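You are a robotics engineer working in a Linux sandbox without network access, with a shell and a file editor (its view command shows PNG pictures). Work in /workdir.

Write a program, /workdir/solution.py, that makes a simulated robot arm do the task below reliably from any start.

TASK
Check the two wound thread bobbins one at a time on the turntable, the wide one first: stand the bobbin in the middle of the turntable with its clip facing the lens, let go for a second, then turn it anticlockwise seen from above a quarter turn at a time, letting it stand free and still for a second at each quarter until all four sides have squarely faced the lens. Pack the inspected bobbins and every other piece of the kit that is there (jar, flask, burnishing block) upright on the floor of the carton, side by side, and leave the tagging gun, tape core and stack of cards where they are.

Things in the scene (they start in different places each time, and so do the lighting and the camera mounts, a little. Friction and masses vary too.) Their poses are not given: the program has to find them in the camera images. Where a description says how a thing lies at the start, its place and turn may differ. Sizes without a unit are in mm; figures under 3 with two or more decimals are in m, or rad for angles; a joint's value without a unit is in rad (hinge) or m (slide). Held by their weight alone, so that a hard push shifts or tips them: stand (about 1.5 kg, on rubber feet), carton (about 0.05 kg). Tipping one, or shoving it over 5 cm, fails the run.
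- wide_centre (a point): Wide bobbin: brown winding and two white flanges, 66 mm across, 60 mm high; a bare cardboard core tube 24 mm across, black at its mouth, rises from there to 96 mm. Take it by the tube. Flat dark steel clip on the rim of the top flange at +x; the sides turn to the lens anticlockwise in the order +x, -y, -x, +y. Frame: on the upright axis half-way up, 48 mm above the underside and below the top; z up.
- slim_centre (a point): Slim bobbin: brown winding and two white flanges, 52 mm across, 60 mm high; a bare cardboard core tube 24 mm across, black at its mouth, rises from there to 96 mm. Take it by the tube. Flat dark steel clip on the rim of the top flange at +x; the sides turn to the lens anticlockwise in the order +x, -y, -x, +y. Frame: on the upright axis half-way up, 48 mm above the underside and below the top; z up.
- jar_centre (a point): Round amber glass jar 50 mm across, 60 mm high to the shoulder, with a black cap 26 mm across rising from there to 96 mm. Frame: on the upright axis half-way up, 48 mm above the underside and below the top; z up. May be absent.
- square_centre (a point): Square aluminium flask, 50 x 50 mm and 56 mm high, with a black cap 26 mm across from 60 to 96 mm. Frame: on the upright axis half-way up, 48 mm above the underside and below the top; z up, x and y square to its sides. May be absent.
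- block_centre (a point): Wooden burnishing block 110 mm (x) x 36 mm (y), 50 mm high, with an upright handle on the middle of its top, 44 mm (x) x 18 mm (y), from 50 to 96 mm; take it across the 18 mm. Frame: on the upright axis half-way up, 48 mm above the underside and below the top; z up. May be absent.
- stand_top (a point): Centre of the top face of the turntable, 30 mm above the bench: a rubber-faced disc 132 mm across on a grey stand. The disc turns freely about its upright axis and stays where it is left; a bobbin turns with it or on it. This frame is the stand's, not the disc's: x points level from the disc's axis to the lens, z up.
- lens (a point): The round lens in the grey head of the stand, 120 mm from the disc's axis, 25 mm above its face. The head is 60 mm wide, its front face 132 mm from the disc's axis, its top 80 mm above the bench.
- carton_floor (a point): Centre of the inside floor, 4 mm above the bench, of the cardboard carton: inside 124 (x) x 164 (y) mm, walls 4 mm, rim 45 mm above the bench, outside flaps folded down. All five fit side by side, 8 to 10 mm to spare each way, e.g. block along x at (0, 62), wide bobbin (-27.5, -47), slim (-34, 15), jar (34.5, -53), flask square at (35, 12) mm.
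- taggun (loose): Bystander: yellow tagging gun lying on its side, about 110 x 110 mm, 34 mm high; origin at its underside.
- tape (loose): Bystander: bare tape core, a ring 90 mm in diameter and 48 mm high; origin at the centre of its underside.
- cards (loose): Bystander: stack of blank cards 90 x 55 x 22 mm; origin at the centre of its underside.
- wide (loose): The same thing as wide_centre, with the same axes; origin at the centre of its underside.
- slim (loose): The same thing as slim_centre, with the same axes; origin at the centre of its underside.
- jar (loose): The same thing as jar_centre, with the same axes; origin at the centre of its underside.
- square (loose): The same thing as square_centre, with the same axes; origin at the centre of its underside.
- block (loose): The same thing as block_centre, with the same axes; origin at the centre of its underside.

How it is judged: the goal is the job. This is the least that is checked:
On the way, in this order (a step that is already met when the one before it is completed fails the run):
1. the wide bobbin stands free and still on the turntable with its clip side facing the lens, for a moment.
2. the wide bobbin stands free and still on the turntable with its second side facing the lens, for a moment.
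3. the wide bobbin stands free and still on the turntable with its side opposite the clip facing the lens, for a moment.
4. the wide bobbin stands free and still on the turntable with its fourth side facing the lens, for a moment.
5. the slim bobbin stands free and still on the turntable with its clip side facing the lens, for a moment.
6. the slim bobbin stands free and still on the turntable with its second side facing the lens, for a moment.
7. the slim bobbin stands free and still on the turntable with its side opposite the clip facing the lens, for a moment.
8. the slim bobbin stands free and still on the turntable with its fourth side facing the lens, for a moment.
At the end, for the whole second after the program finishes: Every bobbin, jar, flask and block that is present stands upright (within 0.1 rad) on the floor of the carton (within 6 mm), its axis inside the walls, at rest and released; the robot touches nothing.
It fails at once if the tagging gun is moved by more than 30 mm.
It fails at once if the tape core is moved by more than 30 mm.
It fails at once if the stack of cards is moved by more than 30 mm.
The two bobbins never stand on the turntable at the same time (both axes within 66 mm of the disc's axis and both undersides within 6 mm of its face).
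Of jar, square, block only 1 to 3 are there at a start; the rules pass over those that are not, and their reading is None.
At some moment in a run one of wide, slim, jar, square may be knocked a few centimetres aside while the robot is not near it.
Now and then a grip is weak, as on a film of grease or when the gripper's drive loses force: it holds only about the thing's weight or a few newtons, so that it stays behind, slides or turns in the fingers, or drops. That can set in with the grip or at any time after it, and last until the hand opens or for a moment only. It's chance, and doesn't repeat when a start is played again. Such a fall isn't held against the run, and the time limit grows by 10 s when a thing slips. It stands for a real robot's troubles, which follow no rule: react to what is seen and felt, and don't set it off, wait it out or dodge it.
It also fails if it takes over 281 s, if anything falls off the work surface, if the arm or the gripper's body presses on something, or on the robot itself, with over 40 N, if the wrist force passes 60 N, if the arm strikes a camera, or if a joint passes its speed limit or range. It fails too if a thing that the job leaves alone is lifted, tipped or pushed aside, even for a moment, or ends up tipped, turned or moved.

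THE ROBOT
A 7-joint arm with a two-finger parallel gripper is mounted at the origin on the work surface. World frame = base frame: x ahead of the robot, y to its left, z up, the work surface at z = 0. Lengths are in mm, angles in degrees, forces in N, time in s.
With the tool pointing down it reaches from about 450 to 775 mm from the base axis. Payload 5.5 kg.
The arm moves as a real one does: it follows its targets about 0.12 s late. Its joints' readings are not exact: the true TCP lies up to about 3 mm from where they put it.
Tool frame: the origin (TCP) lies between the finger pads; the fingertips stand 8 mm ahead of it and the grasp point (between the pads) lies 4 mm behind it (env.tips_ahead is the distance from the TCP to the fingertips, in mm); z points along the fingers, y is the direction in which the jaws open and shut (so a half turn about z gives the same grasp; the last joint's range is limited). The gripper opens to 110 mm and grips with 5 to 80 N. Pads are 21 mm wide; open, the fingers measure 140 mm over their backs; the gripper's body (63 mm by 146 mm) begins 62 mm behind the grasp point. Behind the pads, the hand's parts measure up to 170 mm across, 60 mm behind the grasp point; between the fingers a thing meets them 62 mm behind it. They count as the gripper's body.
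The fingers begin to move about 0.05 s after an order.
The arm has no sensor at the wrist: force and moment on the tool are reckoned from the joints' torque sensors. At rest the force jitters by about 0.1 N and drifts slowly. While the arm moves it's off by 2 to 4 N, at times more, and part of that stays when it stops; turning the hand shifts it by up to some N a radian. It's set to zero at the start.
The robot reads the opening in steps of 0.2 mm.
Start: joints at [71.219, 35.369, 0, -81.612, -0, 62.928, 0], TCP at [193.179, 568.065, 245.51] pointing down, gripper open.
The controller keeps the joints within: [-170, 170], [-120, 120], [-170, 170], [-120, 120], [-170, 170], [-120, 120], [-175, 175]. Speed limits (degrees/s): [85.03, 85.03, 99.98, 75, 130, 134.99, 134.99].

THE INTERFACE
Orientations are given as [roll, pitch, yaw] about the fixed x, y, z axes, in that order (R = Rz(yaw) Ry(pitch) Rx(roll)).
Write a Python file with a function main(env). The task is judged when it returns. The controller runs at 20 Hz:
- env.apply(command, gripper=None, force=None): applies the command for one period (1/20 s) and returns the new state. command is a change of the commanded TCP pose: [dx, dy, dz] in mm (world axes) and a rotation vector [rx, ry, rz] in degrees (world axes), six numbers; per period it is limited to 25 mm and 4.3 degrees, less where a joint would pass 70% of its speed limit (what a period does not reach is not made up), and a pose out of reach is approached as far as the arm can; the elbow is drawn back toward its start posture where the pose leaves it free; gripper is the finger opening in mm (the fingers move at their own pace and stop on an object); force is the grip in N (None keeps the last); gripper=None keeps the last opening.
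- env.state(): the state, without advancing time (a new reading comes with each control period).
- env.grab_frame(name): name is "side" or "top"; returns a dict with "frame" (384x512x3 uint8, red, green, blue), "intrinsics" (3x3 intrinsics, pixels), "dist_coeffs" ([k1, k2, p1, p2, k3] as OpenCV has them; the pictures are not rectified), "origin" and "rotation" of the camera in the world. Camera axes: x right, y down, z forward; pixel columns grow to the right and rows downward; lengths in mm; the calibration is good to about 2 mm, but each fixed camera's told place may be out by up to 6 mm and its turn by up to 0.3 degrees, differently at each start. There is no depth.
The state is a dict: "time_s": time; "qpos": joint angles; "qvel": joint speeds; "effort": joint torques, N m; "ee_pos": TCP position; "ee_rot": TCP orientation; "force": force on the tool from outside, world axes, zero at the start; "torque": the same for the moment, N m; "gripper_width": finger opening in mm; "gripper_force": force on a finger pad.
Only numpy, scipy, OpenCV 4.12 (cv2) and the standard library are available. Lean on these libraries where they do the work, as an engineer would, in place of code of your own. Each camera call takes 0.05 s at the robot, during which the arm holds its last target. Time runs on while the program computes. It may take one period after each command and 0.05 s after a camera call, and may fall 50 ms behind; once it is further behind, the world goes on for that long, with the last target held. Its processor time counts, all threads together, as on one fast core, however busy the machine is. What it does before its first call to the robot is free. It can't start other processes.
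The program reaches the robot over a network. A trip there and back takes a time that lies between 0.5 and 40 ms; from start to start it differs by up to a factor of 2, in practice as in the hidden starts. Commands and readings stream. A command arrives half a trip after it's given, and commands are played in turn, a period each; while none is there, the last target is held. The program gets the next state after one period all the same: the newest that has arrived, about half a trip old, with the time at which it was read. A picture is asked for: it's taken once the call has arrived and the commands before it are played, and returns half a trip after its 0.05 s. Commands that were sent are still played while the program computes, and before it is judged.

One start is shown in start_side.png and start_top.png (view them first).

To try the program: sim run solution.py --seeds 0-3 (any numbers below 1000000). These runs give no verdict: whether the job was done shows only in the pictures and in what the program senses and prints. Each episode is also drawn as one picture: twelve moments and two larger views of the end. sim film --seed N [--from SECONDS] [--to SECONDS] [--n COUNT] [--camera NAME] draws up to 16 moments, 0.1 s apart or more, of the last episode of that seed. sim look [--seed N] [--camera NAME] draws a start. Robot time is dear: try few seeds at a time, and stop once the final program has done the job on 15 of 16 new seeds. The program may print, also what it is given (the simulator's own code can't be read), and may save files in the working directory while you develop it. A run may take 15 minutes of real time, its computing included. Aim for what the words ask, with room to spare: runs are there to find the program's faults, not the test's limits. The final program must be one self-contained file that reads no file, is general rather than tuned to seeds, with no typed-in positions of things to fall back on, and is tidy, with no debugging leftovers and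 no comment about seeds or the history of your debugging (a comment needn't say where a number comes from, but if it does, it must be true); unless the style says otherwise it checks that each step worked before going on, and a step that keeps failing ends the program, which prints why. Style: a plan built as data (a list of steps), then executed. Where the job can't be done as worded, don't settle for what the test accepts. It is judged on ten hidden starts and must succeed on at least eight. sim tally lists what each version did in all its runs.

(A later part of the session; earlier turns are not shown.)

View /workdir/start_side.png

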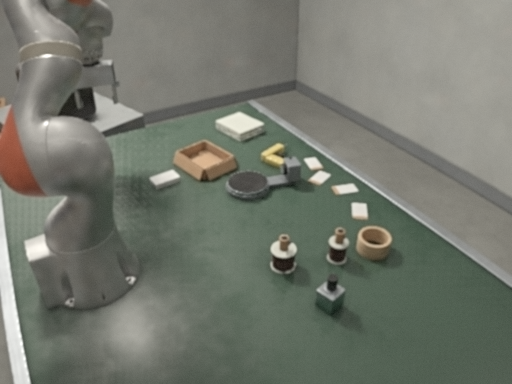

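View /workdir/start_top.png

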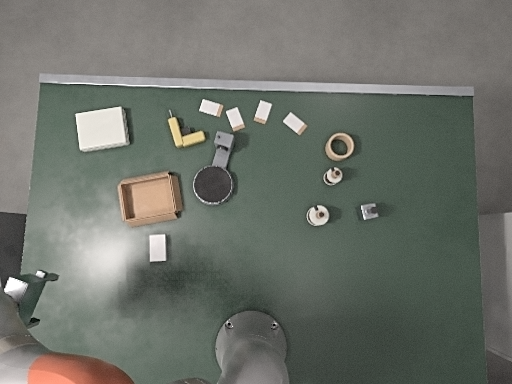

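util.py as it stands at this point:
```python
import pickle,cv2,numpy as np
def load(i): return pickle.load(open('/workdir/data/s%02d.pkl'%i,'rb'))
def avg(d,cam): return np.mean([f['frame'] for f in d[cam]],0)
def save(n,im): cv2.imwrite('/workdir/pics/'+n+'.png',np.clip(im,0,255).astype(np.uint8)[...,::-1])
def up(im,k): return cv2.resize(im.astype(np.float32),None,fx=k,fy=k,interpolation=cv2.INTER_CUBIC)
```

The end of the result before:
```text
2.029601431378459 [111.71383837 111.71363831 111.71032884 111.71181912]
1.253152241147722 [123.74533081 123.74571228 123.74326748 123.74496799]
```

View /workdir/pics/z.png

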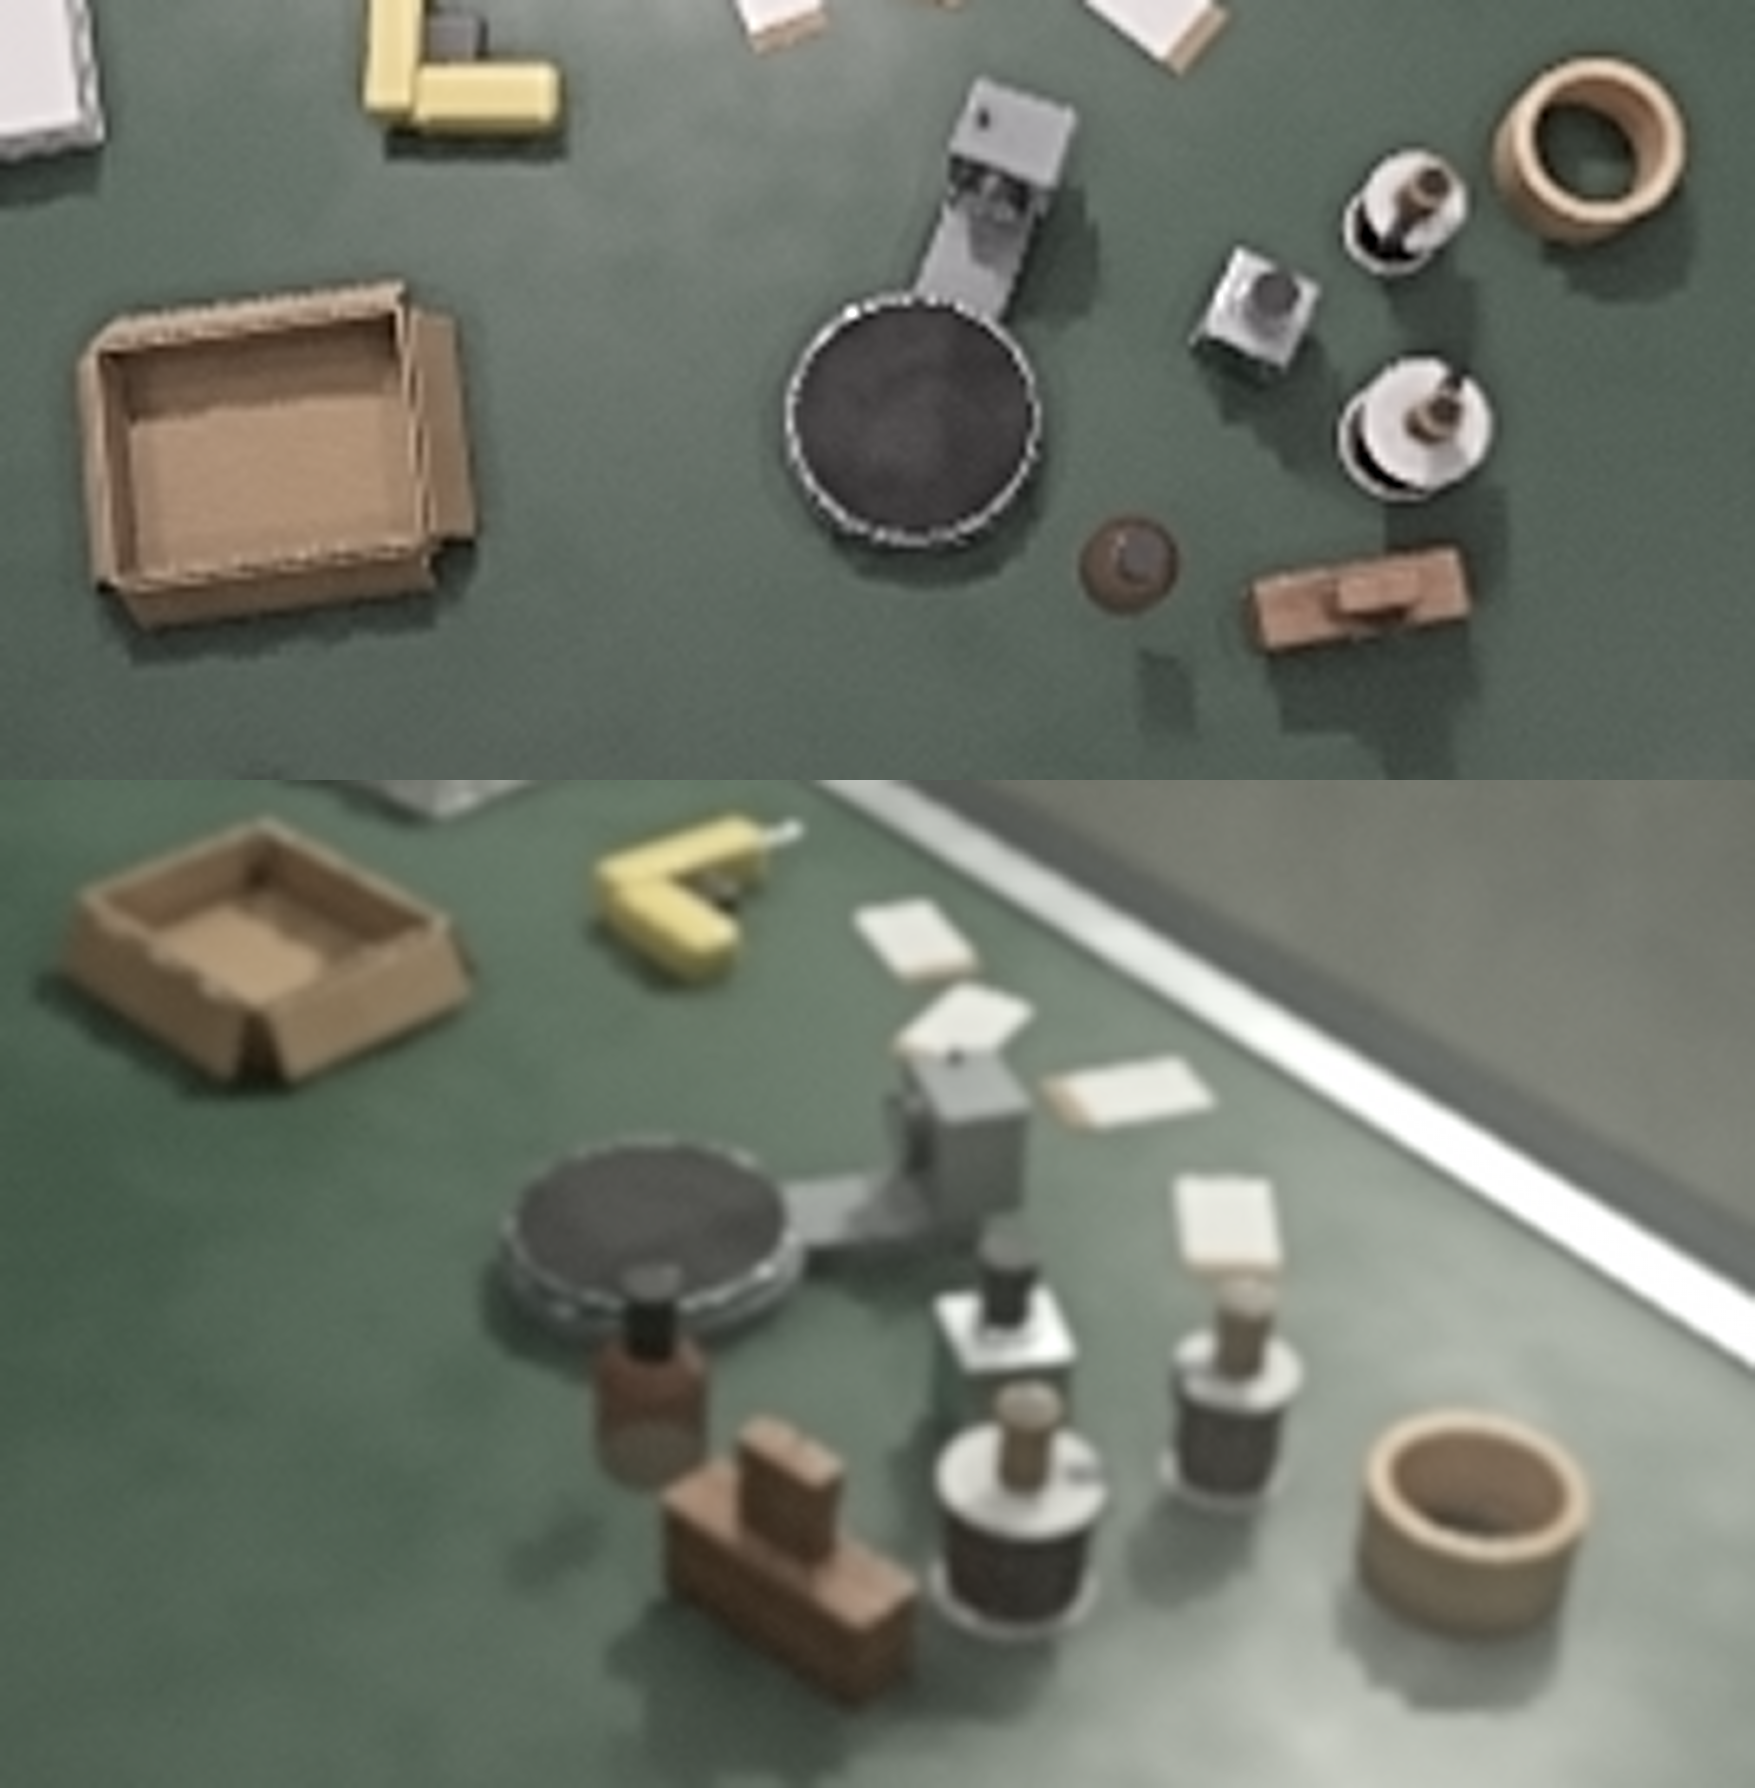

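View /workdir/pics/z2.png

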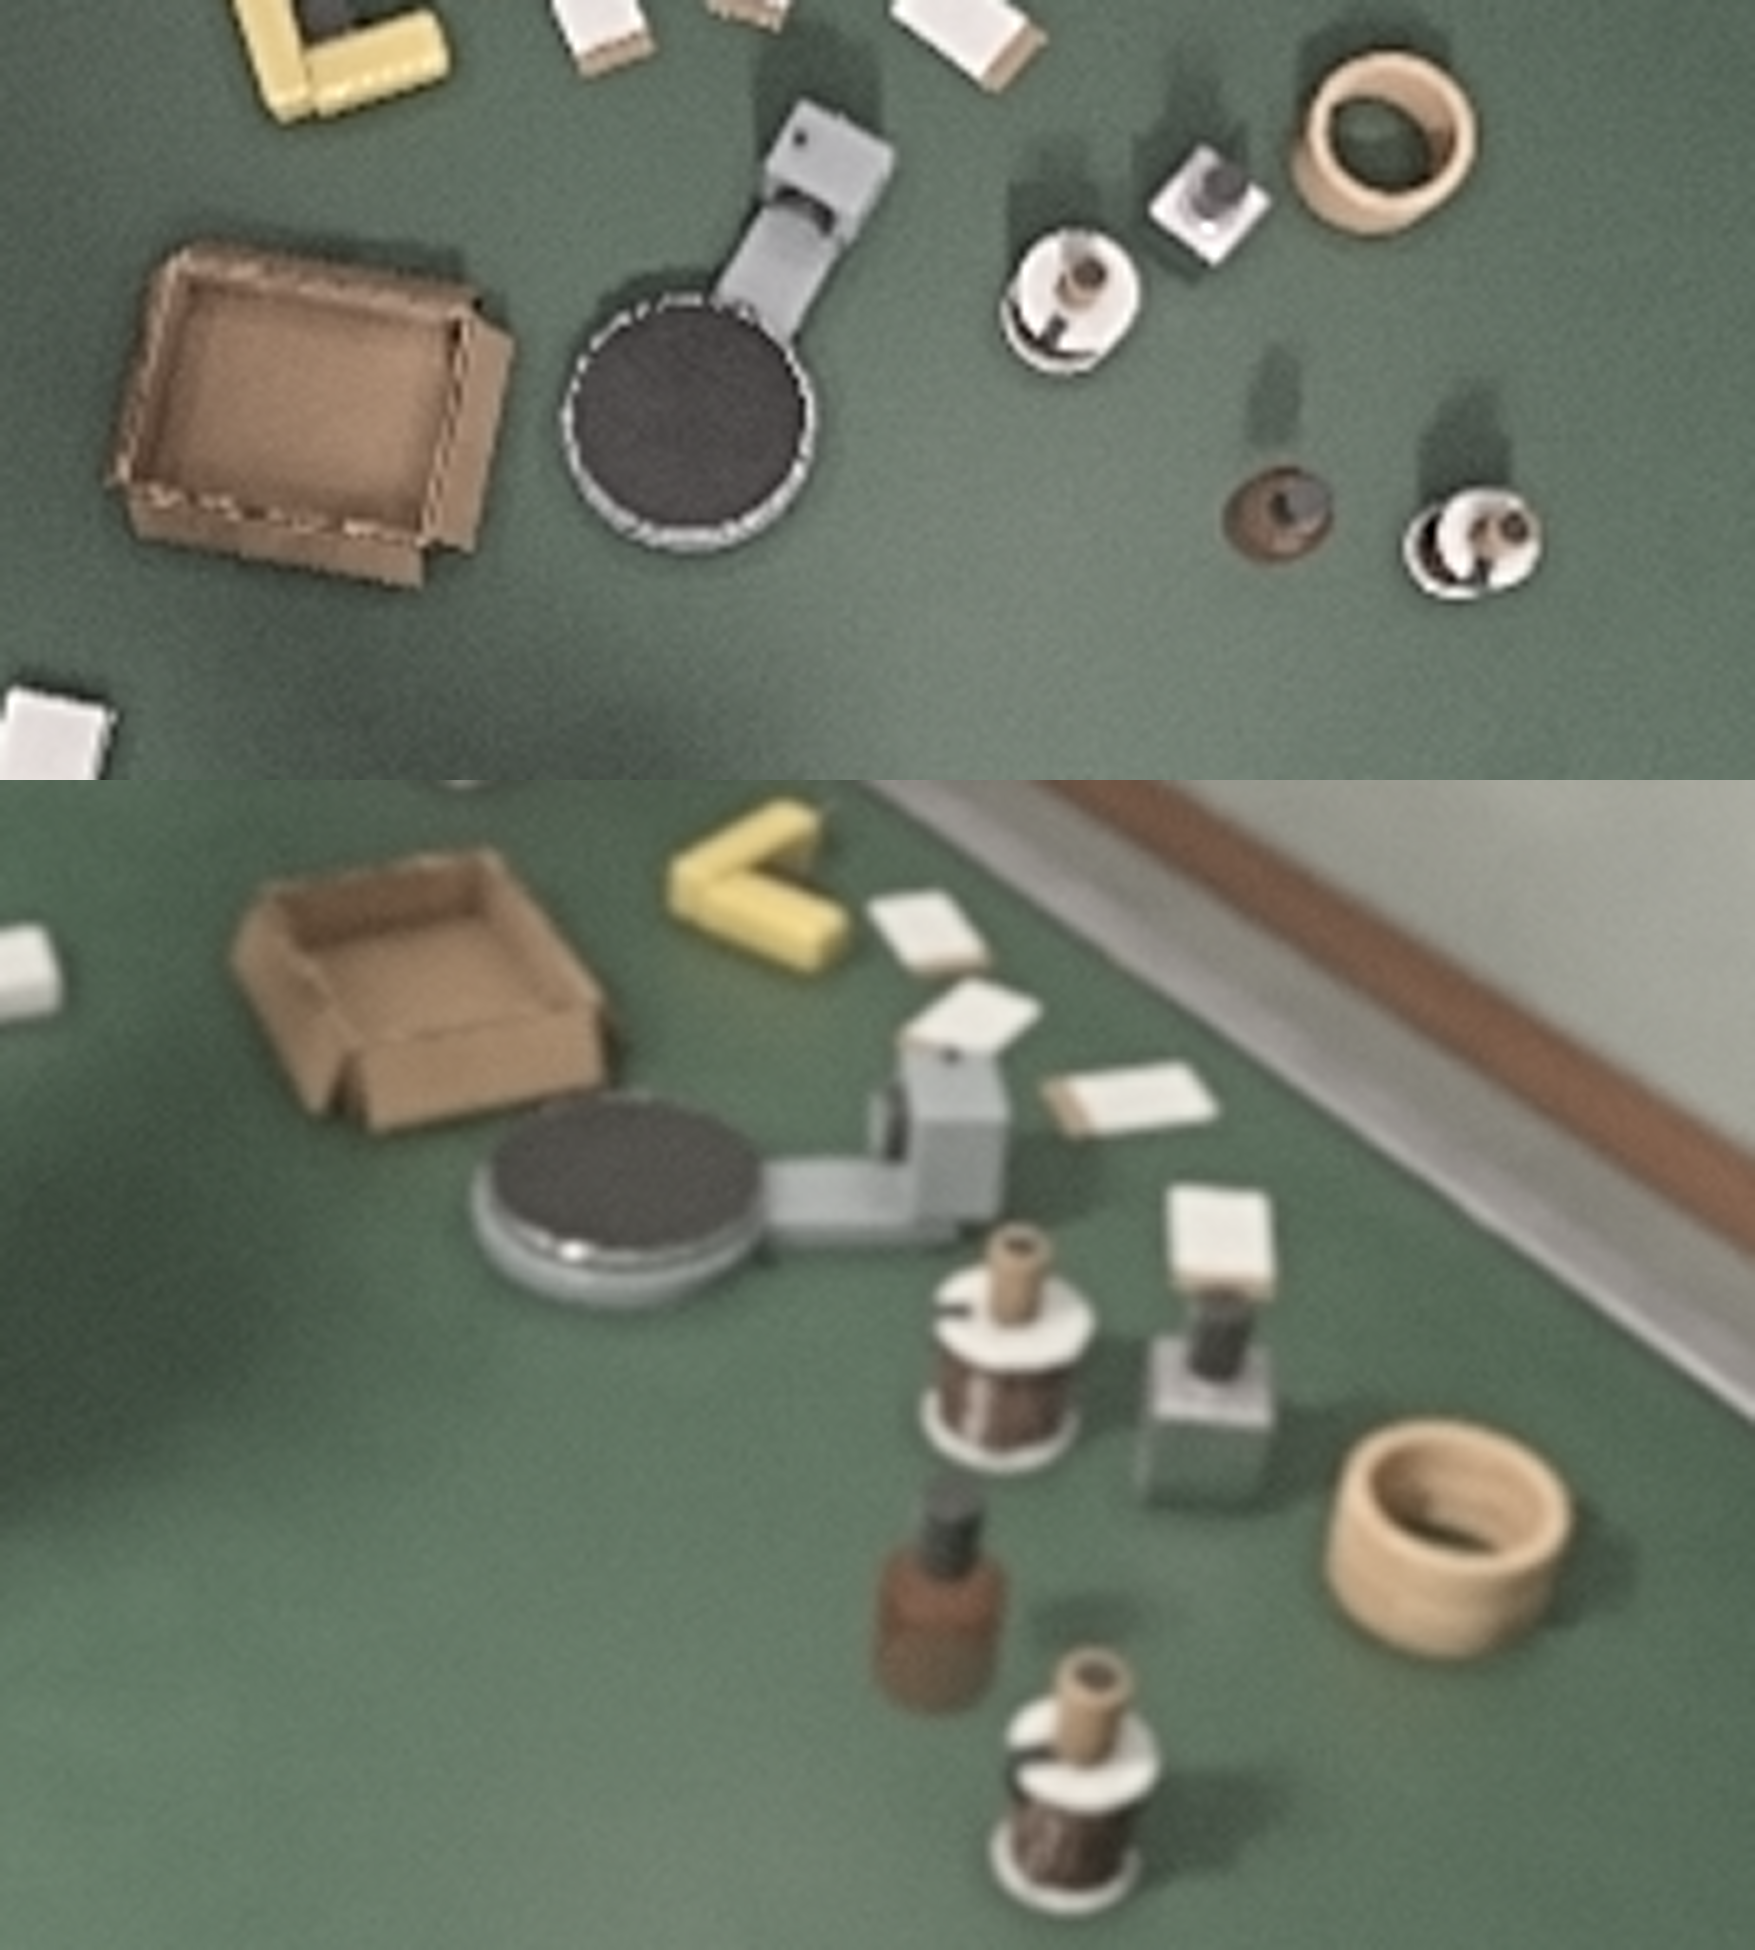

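```bash
cd /workdir; cat > vis.py <<'E'
import cv2
import numpy as np
from scipy.optimize import least_squares
from scipy.spatial.transform import Rotation

cv2.setNumThreads(1)

WHITE, BLACK, THREAD = (225, 222, 217), (62, 60, 60), (62, 48, 44)
CARD, WOOD, AMBER = (175, 138, 105), (170, 120, 92), (98, 68, 52)
STEEL, GREY, RUBBER, MIRRORED = (175, 177, 178), (140, 144, 148), (68, 65, 66), (80, 96, 86)


def shade(colour, k):
    return tuple(k * c for c in colour)


def prism(outline, z0, z1, top, side=None, smooth=False):
    """A convex solid as faces (corners anticlockwise from outside, colour, shading group)."""
    n = len(outline)
    low, high = (np.c_[outline, np.full(n, z)] for z in (z0, z1))
    side = side or shade(top, 0.7)
    faces = [(np.array([low[i - 1], low[i], high[i], high[i - 1]]), side, 0 if smooth else i) for i in range(n)]
    return faces + [(high, top, n), (low[::-1], side, n + 1)]


def cylinder(radius, z0, z1, top, side=None):
    a = np.linspace(0, 2 * np.pi, 32 if radius > 40 else 20 if radius > 15 else 12, endpoint=False)
    return prism(radius * np.c_[np.cos(a), np.sin(a)] / np.cos(a[1] / 2) ** 0.67, z0, z1, top, side, smooth=True)


def box(x0, x1, half_y, z0, z1, top, side=None):
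    return prism(np.array([[x0, -half_y], [x1, -half_y], [x1, half_y], [x0, half_y]]), z0, z1, top, side)


def bobbin(r, fl=3, wi=3, mouth=8.5, clip=None):
    parts = [cylinder(r, 0, fl, WHITE), cylinder(r - wi, fl, 60 - fl, THREAD, THREAD), cylinder(r, 60 - fl, 60, WHITE)]
    if clip:
        parts.append(box(r - clip[0], r + clip[2], clip[1], 60, 61, BLACK, BLACK))
    return parts + [cylinder(12, 60, 96, CARD, shade(CARD, 0.85)), cylinder(mouth, 96, 96.1, THREAD)[-2:-1]]


def carton(ox=18, oy=18, zx=8, zy=8, ins=0):
    def ring(hx, hy, z):
        return np.array([[-hx, -hy, z], [hx, -hy, z], [hx, hy, z], [-hx, hy, z]], float)
    floor, inner, outer = ring(62, 82, 4), ring(62, 82, 45), ring(66, 86, 45)
    foot = ring(66, 86, 0)
    walls = [(np.array([floor[i], floor[i - 1], inner[i - 1], inner[i]]), shade(CARD, 0.7), i) for i in range(4)]
    rim = [(np.array([outer[i - 1], outer[i], inner[i], inner[i - 1]]), CARD, i) for i in range(4)]
    outside = [(np.array([foot[i - 1], foot[i], outer[i], outer[i - 1]]), shade(CARD, 0.4), 0) for i in range(4)]
    flaps = []
    for i, d in enumerate([(-ox, 0, zx - 45), (0, -oy, zy - 45), (ox, 0, zx - 45), (0, oy, zy - 45)]):
        t = (outer[i] - outer[i-1]); t = t / np.linalg.norm(t) * ins
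        a, b = outer[i - 1] + t, outer[i] - t
        flaps.append((np.array([a + d, b + d, b, a]), shade(CARD, 0.85), i))
    return [[(floor, CARD, 0)], walls, outside, flaps, rim]


def stand(rb=68, zb=20, aw=22, az=16, back=176, rr=63, zd=23, lr=17, hz=0):
    lens = [(c[:, [2, 0, 1]] + (0, 0, 55), col, g) for c, col, g in cylinder(lr, 120, 132, BLACK, BLACK)]
    return [box(40, 150, aw, 3, az, GREY), cylinder(rb, 3, zb, GREY), cylinder(66, zd, 30, STEEL, GREY), cylinder(rr, 30, 30.1, RUBBER)[-2:-1],
            box(132, back, 30, hz, 80, GREY), lens]


def tape():
    wall = cylinder(45, 0, 48, (215, 180, 140))
    return [wall, cylinder(36, 48, 48.1, (100, 90, 70))[-2:-1]]


class Shape:
    """Faces in drawing order, lowest part first, packed for quick projection."""

    def __init__(self, parts):
        faces = [(corners, colour, (k, group)) for k, part in enumerate(parts) for corners, colour, group in part]
        groups = {key: colour for _, colour, key in faces}
        self.colours = np.array([(0, 0, 0)] + list(groups.values()), np.float32)
        self.label = [list(groups).index(key) + 1 for _, _, key in faces]
        self.part = np.array([key[0] for _, _, key in faces])
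        self.points = np.vstack([f[0] for f in faces]).astype(float)
        self.start = np.cumsum([0] + [len(f[0]) for f in faces])
        self.normals = np.array([np.cross(c[1] - c[0], c[2] - c[1]) for c, _, _ in faces])


def placed(pose):
    """Rotation and origin of an upright thing at pose (x, y, z, yaw)."""
    return Rotation.from_euler("z", pose[3], degrees=True).as_matrix(), np.asarray(pose[:3], float)


class View:
    FINE = 4

    def __init__(self, shots, blur):
        shot = shots[0]
        self.image = np.mean([s["frame"] for s in shots], axis=0, dtype=np.float32)
        self.K, self.dist = np.array(shot["intrinsics"], float), np.array(shot["dist_coeffs"], float)
        self.R = Rotation.from_euler("xyz", shot["rotation"], degrees=True).as_matrix()
        self.origin = np.array(shot["origin"], float)
        self.blur = blur

    def project(self, points):
        local = (np.reshape(points, (-1, 3)) - self.origin) @ self.R
        return cv2.projectPoints(local, np.zeros(3), np.zeros(3), self.K, self.dist)[0][:, 0]

    def on_plane(self, pixels, z):
        flat = cv2.undistortPoints(np.reshape(pixels, (-1, 1, 2)).astype(float), self.K, self.dist)[:, 0]
        rays = np.c_[flat, np.ones(len(flat))] @ self.R.T
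        return self.origin + rays * (z - self.origin[2]) / rays[:, 2:]

    def window(self, shape, pose, margin):
        R, t = placed(pose)
        pixels = self.project(shape.points @ R.T + t)
        low = np.maximum(np.floor(pixels.min(0)) - margin, 0).astype(int)
        high = np.minimum(np.ceil(pixels.max(0)) + margin + 1, self.image.shape[1::-1]).astype(int)
        return low, high

    def crop(self, window):
        (x0, y0), (x1, y1) = window
        return self.image[y0:y1, x0:x1]

    def labels(self, shape, pose, window):
        R, t = placed(pose)
        points = shape.points @ R.T + t
        pixels = np.round(((self.project(points) - window[0] + 0.5) * self.FINE - 0.5) * 16).astype(np.int32)
        facing = np.einsum("ij,ij->i", shape.normals @ R.T, self.origin - points[shape.start[:-1]]) > 0
        out = np.zeros((window[1] - window[0])[::-1] * self.FINE, np.uint8)
        for i in np.flatnonzero(facing):
            cv2.fillConvexPoly(out, pixels[shape.start[i]:shape.start[i + 1]], shape.label[i], shift=4)
        return out

    def soften(self, fine):
        coarse = cv2.resize(fine, None, fx=1 / self.FINE, fy=1 / self.FINE, interpolation=cv2.INTER_AREA)
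        return cv2.GaussianBlur(coarse, (5, 5), self.blur)

    def paint(self, labels, colours):
        """Picture of the labels, and in a fourth channel how much of each pixel they cover."""
        table = np.zeros((256, 4), np.float32)
        table[1:len(colours), :3], table[1:len(colours), 3] = colours[1:], 1
        return self.soften(table.take(labels, axis=0))


CHANNELS = np.array([[0.33, 0.34, 0.33], [1.5, -1.5, 0], [0.5, 0.5, -1]], np.float32).T


def backdrop(patch, cover):
    """The patch with the covered part filled in from its surroundings."""
    free = 1 - cv2.dilate((cover > 0.1).astype(np.float32), np.ones((3, 3)))
    stack = np.dstack([patch * free[..., None], free])
    smooth = cv2.GaussianBlur(stack, (0, 0), 1.2) + 1e-3 * cv2.GaussianBlur(stack, (0, 0), 6) + 1e-6 * stack.mean((0, 1))
    return smooth[..., :3] / smooth[..., 3:]


class Match:
    """A shape held against one picture near one pose, with face colours taken from the picture."""

    def __init__(self, view, shape, pose):
        self.view, self.shape = view, shape
        self.window = view.window(shape, pose, 5)
        self.patch = view.crop(self.window)
        labels = view.labels(shape, pose, self.window)
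        used = np.flatnonzero(np.bincount(labels.ravel())[1:]) + 1
        shares = np.dstack([view.soften((labels == k).astype(np.float32)) for k in used])
        cover = shares.sum(2)
        self.back = backdrop(self.patch, cover)
        self.near = cv2.dilate((cover > 0.1).astype(np.uint8), np.ones((3, 3))) > 0
        A, b = shares[self.near], (self.patch - self.back * (1 - cover[..., None]))[self.near]
        nominal = A @ shape.colours[used]
        self.gain = (nominal * b).sum() / (nominal * nominal).sum()
        self.colours = shape.colours * self.gain
        self.colours[used] += np.linalg.solve(A.T @ A + 0.3 * np.eye(len(used)), A.T @ (b - self.gain * nominal))

    def picture(self, pose, colours=None):
        drawn = self.view.paint(self.view.labels(self.shape, pose, self.window), self.colours if colours is None else colours)
        return drawn[..., :3] + self.back * (1 - drawn[..., 3:])

    def residual(self, pose):
        return ((self.picture(pose) - self.patch)[self.near] @ CHANNELS).ravel()

    def likeness(self, pose):
        a, b = ((p[self.near] @ CHANNELS) for p in (self.picture(pose, self.shape.colours * self.gain), self.patch))
        mean = self.back[self.near].mean(0) @ CHANNELS
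        a, b = a - mean, b - mean
        return float((a * b).sum() / np.sqrt((a * a).sum() * (b * b).sum()))


def refine(view, shape, pose, free, rounds=4):
    pose = np.array(pose, float)
    step = np.array([1.0, 1.0, 1.0, 60 / np.abs(shape.points[:, :2]).max()])
    for _ in range(rounds):
        match = Match(view, shape, pose)
        J = np.array([match.residual(pose + d) - match.residual(pose - d) for d in np.diag(step)[free]]).T / 2
        r = match.residual(pose)
        move = least_squares(lambda p: r + J @ p, np.zeros(len(free)), lambda p: J, loss="soft_l1", f_scale=15, max_nfev=5).x
        pose[free] += np.clip(1.3 * move, -4, 4) * step[free]
        if np.abs(move).max() < 0.08:
            break
    return pose, match


def search(view, shape, z, yaws, area, tile=130):
    """Best template match in each tile of an area of the bench, best first."""
    image = cv2.GaussianBlur(view.image, (0, 0), 0.7) @ CHANNELS
    found = []
    xs, ys = (np.linspace(lo, hi, 2 * int(np.ceil((hi - lo) / tile)) + 1)[1::2] for lo, hi in area)
    for x in xs:
        for y in ys:
            centre = view.project([x, y, z])[0]
            reach = int(np.abs(view.project([[x + tile / 2, y + tile / 2, z], [x + tile / 2, y - tile / 2, z]]) - centre).max()) + 2
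            best = None
            for yaw in yaws:
                pose = (x, y, z, yaw)
                low, high = view.window(shape, pose, 3)
                if (high - low).min() < 8: continue
                x0, y0 = np.maximum(low - reach, 0)
                x1, y1 = high + reach
                drawn = view.paint(view.labels(shape, pose, (low, high)), shape.colours)
                bench = np.median(view.image[y0:y1:3, x0:x1:3], axis=(0, 1))
                template = (drawn[..., :3] + bench * (1 - drawn[..., 3:])) @ CHANNELS
                _, score, _, at = cv2.minMaxLoc(cv2.matchTemplate(image[y0:y1, x0:x1], template, cv2.TM_CCOEFF_NORMED))
                if best is None or score > best[0]:
                    best = score, np.r_[view.on_plane(centre + at + np.array([x0, y0]) - low, z)[0], yaw]
            if best: found.append(best)
    return sorted(found, key=lambda f: -f[0])


SHAPES = {
    "stand": Shape(stand()), "carton": Shape(carton()), "tape": Shape(tape()),
    "wide": Shape(bobbin(33)), "slim": Shape(bobbin(26)),
    "block": Shape([box(-55, 55, 18, 0, 50, WOOD), box(-22, 22, 9, 50, 96, WOOD)]),
    "square": Shape([box(-25, 25, 25, 0, 56, STEEL, MIRRORED), cylinder(13, 60, 96, BLACK, shade(BLACK, 0.7))]),
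    "jar": Shape([cylinder(25, 0, 60, AMBER, AMBER), cylinder(13, 60, 96, BLACK, shade(BLACK, 0.7))]),
}
YAWS = {"stand": range(0, 360, 15), "carton": range(0, 180, 15), "block": range(0, 180, 15), "square": range(0, 90, 22)}
E
cat > t1.py <<'E'
from util import *; from vis import *; import time,sys
res={}
for i in range(24):
    d=load(i); v=View(d['top'],0.5); s=View(d['side'],0.9)
    res[i]={}
    t=time.process_time(); line=''
    for n,sh in SHAPES.items():
        c=search(v,sh,0,YAWS.get(n,[0]),((350,850),(-550,450)))
        out=[]
        for sc,p in c[:6]:
            if any(np.hypot(*(p-q[1])[:2])<25 for q in out): continue
            free=[0,1,3] if n in YAWS else [0,1]
            p,m=refine(v,sh,p,free,6); p2,m2=refine(s,sh,p,free,8)
            out.append((sc,p,m.likeness(p),p2,m2.likeness(p2)))
            if len(out)==2: break
        res[i][n]=out
        line+=' %s'%n+'|'.join(' %.2f/%.2f/%.2f'%(o[0],o[2],o[4]) for o in out)
    print(i,'%.1f'%(time.process_time()-t),line)
pickle.dump(res,open('res.pkl','wb'))
E
OMP_NUM_THREADS=1 OPENBLAS_NUM_THREADS=1 python3 t1.py
```

```text
0 4.4  stand 0.76/0.87/0.77| 0.53/0.69/0.77 carton 0.82/0.94/0.95| 0.56/0.80/0.88 tape 0.79/0.88/0.88| 0.37/0.38/0.43 wide 0.88/0.93/0.93| 0.69/0.69/0.60 slim 0.87/0.90/0.95| 0.80/0.80/0.59 block 0.91/0.95/0.95| 0.48/0.72/0.95 square 0.79/0.89/0.86| 0.70/0.75/0.61 jar 0.84/0.88/0.83| 0.40/0.46/0.74
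1 4.4  stand 0.70/0.86/0.65| 0.47/0.66/0.55 carton 0.82/0.95/0.96| 0.36/0.37/0.53 tape 0.77/0.87/0.88| 0.34/0.37/0.27 wide 0.90/0.94/0.94| 0.64/0.64/0.68 slim 0.84/0.89/0.93| 0.68/0.77/0.85 block 0.89/0.93/0.89| 0.43/0.74/0.80 square 0.66/0.72/0.64| 0.60/0.65/0.63 jar 0.74/0.84/0.91| 0.34/0.24/0.13
2 4.1  stand 0.80/0.86/0.86| 0.41/0.62/0.45 carton 0.68/0.85/0.85| 0.36/0.42/0.39 tape 0.77/0.86/0.90| 0.38/0.58/0.55 wide 0.89/0.92/0.91| 0.64/0.66/-0.41 slim 0.85/0.90/0.92| 0.73/0.73/0.65 block 0.86/0.95/0.89| 0.45/0.69/0.54 square 0.73/0.83/0.83| 0.66/0.76/0.59 jar 0.85/0.90/0.90| 0.46/0.62/0.56
3 3.9  stand 0.67/0.87/0.81| 0.42/0.63/0.69 carton 0.73/0.85/0.87| 0.58/0.77/0.87 tape 0.78/0.86/0.83| 0.35/0.53/0.57 wide 0.87/0.92/0.90| 0.63/0.67/-0.34 slim 0.78/0.85/0.87| 0.70/0.75/0.63 block 0.47/0.71/0.53| 0.35/0.39/0.55 square 0.75/0.84/0.72| 0.64/0.69/0.68 jar 0.42/0.31/0.18| 0.40/0.54/0.54
4 3.9  stand 0.81/0.89/0.83| 0.47/0.55/0.47 carton 0.87/0.94/0.96| 0.53/0.79/0.93 tape 0.74/0.87/0.92| 0.34/0.50/0.36 wide 0.80/0.93/0.87| 0.60/0.67/-0.38 slim 0.78/0.86/0.86| 0.67/0.80/0.53 block 0.51/0.73/0.43| 0.48/0.69/0.60 square 0.57/0.85/0.87| 0.49/0.63/0.57 jar 0.82/0.83/0.92| 0.32/0.62/0.77
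5 4.0  stand 0.69/0.85/0.66| 0.40/0.51/0.35 carton 0.74/0.91/0.93| 0.53/0.71/0.70 tape 0.78/0.87/0.89| 0.35/0.43/0.42 wide 0.88/0.93/0.92| 0.63/0.60/0.63 slim 0.80/0.87/0.88| 0.74/0.75/0.52 block 0.50/0.77/0.62| 0.37/0.43/0.65 square 0.79/0.85/0.80| 0.63/0.76/0.57 jar 0.40/0.46/0.67| 0.26/0.36/0.34
6 4.5  stand 0.72/0.83/0.76| 0.58/0.71/0.74 carton 0.74/0.91/0.95| 0.58/0.77/0.94 tape 0.76/0.87/0.87| 0.40/0.52/0.67 wide 0.64/0.65/0.62| 0.60/0.64/-0.33 slim 0.75/0.88/0.87| 0.71/0.80/0.56 block 0.80/0.93/0.97| 0.59/0.73/0.65 square 0.61/0.86/0.82| 0.44/0.37/0.07 jar 0.73/0.81/0.93| 0.52/0.67/0.80
7 4.5  stand 0.70/0.85/0.74| 0.51/0.66/0.75 carton 0.74/0.89/0.92| 0.57/0.77/0.88 tape 0.79/0.85/0.84| 0.33/0.49/0.66 wide 0.88/0.94/0.89| 0.63/0.64/0.54 slim 0.77/0.85/0.86| 0.68/0.76/0.55 block 0.78/0.90/0.79| 0.42/0.61/0.54 square 0.72/0.83/0.73| 0.42/0.07/0.06 jar 0.76/0.82/0.84| 0.38/0.38/0.10
8 4.5  stand 0.77/0.87/0.84| 0.48/0.63/0.67 carton 0.80/0.93/0.98| 0.33/0.50/0.75 tape 0.77/0.85/0.93| 0.36/0.49/0.73 wide 0.82/0.90/0.90| 0.57/0.64/-0.33 slim 0.79/0.85/0.86| 0.56/0.75/0.73 block 0.52/0.70/0.51| 0.43/0.70/0.85 square 0.52/0.69/0.63| 0.49/0.65/0.50 jar 0.80/0.85/0.93| 0.34/0.54/0.53
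9 4.6  stand 0.65/0.86/0.75| 0.50/0.71/0.69 carton 0.69/0.90/0.93| 0.54/0.78/0.89 tape 0.80/0.88/0.89| 0.36/0.56/0.52 wide 0.87/0.93/0.94| 0.66/0.67/0.53 slim 0.82/0.88/0.88| 0.78/0.76/0.48 block 0.52/0.75/0.53| 0.39/0.48/0.65 square 0.75/0.84/0.74| 0.66/0.71/0.65 jar 0.41/0.58/0.63| 0.30/0.37/0.32
10 4.6  stand 0.69/0.83/0.80| 0.45/0.44/0.26 carton 0.74/0.89/0.91| 0.37/0.39/0.43 tape 0.82/0.89/0.90| 0.35/0.38/0.50 wide 0.92/0.95/0.89| 0.69/0.66/0.66 slim 0.90/0.94/0.90| 0.73/0.76/0.56 block 0.90/0.93/0.95| 0.50/0.69/0.52 square 0.79/0.86/0.88| 0.76/0.78/0.56 jar 0.37/0.66/-0.05| 0.36/0.30/0.03
11 4.6  stand 0.78/0.88/0.81| 0.49/0.53/0.50 carton 0.84/0.95/0.97| 0.51/0.80/0.97 tape 0.77/0.88/0.93| 0.37/0.41/0.61 wide 0.84/0.91/0.90| 0.61/0.63/0.51 slim 0.75/0.85/0.89| 0.72/0.81/0.47 block 0.71/0.87/0.94| 0.47/0.70/0.60 square 0.66/0.84/0.81| 0.53/0.69/0.56 jar 0.80/0.84/0.94| 0.40/0.64/0.30
12 4.5  stand 0.73/0.85/0.84| 0.51/0.67/0.68 carton 0.82/0.91/0.93| 0.53/0.78/0.91 tape 0.70/0.81/0.91| 0.38/0.49/0.85 wide 0.86/0.91/0.89| 0.63/0.66/0.45 slim 0.71/0.82/0.91| 0.70/0.79/0.51 block 0.52/0.67/0.57| 0.48/0.70/0.75 square 0.69/0.84/0.81| 0.62/0.74/0.54 jar 0.75/0.79/0.94| 0.39/0.55/0.16
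13 4.6  stand 0.78/0.87/0.80| 0.48/0.73/0.75 carton 0.69/0.87/0.87| 0.52/0.79/0.87 tape 0.80/0.87/0.89| 0.39/0.65/0.65 wide 0.90/0.94/0.95| 0.62/0.67/-0.30 slim 0.84/0.88/0.89| 0.62/0.73/0.86 block 0.88/0.94/0.90| 0.46/0.67/0.45 square 0.63/0.75/0.67| 0.59/0.66/0.55 jar 0.80/0.84/0.86| 0.49/0.64/0.58
14 4.8  stand 0.51/0.78/0.72| 0.50/0.56/0.25 carton 0.76/0.90/0.90| 0.49/0.65/0.54 tape 0.58/0.74/0.83| 0.35/0.59/0.72 wide 0.86/0.92/0.91| 0.59/0.53/0.74 slim 0.79/0.87/0.90| 0.57/0.77/0.84 block 0.52/0.70/0.56| 0.47/0.69/0.37 square 0.60/0.75/0.67| 0.56/0.68/0.64 jar 0.63/0.70/0.90| 0.39/0.29/0.42
15 4.6  stand 0.70/0.80/0.82| 0.52/0.68/0.66 carton 0.73/0.89/0.92| 0.50/0.74/0.82 tape 0.53/0.69/0.86| 0.37/0.57/0.68 wide 0.73/0.87/0.93| 0.60/0.63/0.51 slim 0.74/0.85/0.87| 0.63/0.72/0.53 block 0.46/0.67/0.75| 0.45/0.64/0.27 square 0.57/0.79/0.67| 0.51/0.60/0.59 jar 0.53/0.64/0.88| 0.47/0.58/0.37
16 4.6  stand 0.79/0.87/0.84| 0.61/0.78/0.84 carton 0.86/0.95/0.97| 0.37/0.39/0.36 tape 0.72/0.80/0.92| 0.38/0.56/0.88 wide 0.72/0.87/0.92| 0.58/0.64/-0.30 slim 0.71/0.84/0.65| 0.59/0.69/-0.45 block 0.74/0.85/0.97| 0.45/0.68/0.57 square 0.48/0.72/-0.01| 0.46/0.69/0.59 jar 0.77/0.81/0.96| 0.43/0.64/0.17
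17 4.7  stand 0.70/0.89/0.78| 0.41/0.61/0.21 carton 0.74/0.87/0.91| 0.36/0.38/0.53 tape 0.79/0.88/0.89| 0.37/0.51/0.73 wide 0.90/0.94/0.91| 0.64/0.61/0.77 slim 0.85/0.89/0.88| 0.70/0.82/0.81 block 0.85/0.93/0.88| 0.48/0.69/0.30 square 0.69/0.78/0.63| 0.60/0.68/0.63 jar 0.41/0.54/0.75| 0.34/0.47/0.69
18 4.6  stand 0.76/0.82/0.79| 0.49/0.76/0.74 carton 0.73/0.93/0.95| 0.42/0.67/0.79 tape 0.73/0.84/0.85| 0.35/0.57/0.87 wide 0.86/0.92/0.89| 0.62/0.61/0.69 slim 0.80/0.90/0.86| 0.66/0.76/0.82 block 0.78/0.93/0.92| 0.47/0.66/0.55 square 0.53/0.76/0.56| 0.52/0.78/0.24 jar 0.52/0.58/0.77| 0.37/0.63/0.79
19 4.6  stand 0.83/0.89/0.88| 0.49/0.68/0.79 carton 0.80/0.94/0.96| 0.52/0.82/0.83 tape 0.76/0.81/0.93| 0.39/0.17/0.60 wide 0.70/0.85/0.92| 0.62/0.65/-0.35 slim 0.77/0.89/0.89| 0.56/0.70/-0.21 block 0.72/0.87/0.96| 0.51/0.78/0.65 square 0.60/0.76/0.63| 0.46/0.66/0.60 jar 0.61/0.67/0.93| 0.40/0.52/0.46
20 4.6  stand 0.83/0.87/0.88| 0.40/0.45/0.27 carton 0.82/0.93/0.98| 0.58/0.79/0.97 tape 0.78/0.87/0.93| 0.36/0.50/0.62 wide 0.84/0.90/0.94| 0.65/0.66/0.79 slim 0.80/0.88/0.94| 0.73/0.76/0.61 block 0.74/0.87/0.97| 0.57/0.76/0.58 square 0.67/0.87/0.91| 0.57/0.72/0.67 jar 0.73/0.82/0.93| 0.33/0.39/0.10
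21 4.7  stand 0.72/0.83/0.69| 0.61/0.67/0.69 carton 0.79/0.89/0.94| 0.51/0.67/0.76 tape 0.78/0.85/0.82| 0.28/0.48/0.71 wide 0.86/0.91/0.88| 0.61/0.61/0.70 slim 0.74/0.82/0.89| 0.71/0.76/0.17 block 0.41/0.61/0.66| 0.41/0.57/0.52 square 0.70/0.81/0.78| 0.61/0.68/0.72 jar 0.81/0.86/0.86| 0.41/0.19/0.54
22 4.6  stand 0.70/0.85/0.70| 0.41/0.49/0.36 carton 0.71/0.87/0.91| 0.37/0.52/0.78 tape 0.78/0.84/0.82| 0.30/0.26/0.57 wide 0.86/0.91/0.89| 0.66/0.63/0.71 slim 0.83/0.91/0.83| 0.77/0.81/0.59 block 0.86/0.94/0.77| 0.60/0.86/0.77 square 0.81/0.87/0.78| 0.66/0.77/0.53 jar 0.80/0.87/0.76| 0.43/0.46/0.24
23 4.6  stand 0.74/0.82/0.79| 0.49/0.67/0.33 carton 0.82/0.92/0.94| 0.59/0.80/0.94 tape 0.59/0.78/0.85| 0.37/0.60/0.65 wide 0.86/0.92/0.92| 0.62/0.59/0.67 slim 0.83/0.89/0.87| 0.69/0.79/0.56 block 0.78/0.90/0.90| 0.51/0.72/0.59 square 0.69/0.82/0.82| 0.65/0.73/0.55 jar 0.78/0.86/0.89| 0.43/0.58/0.58
```

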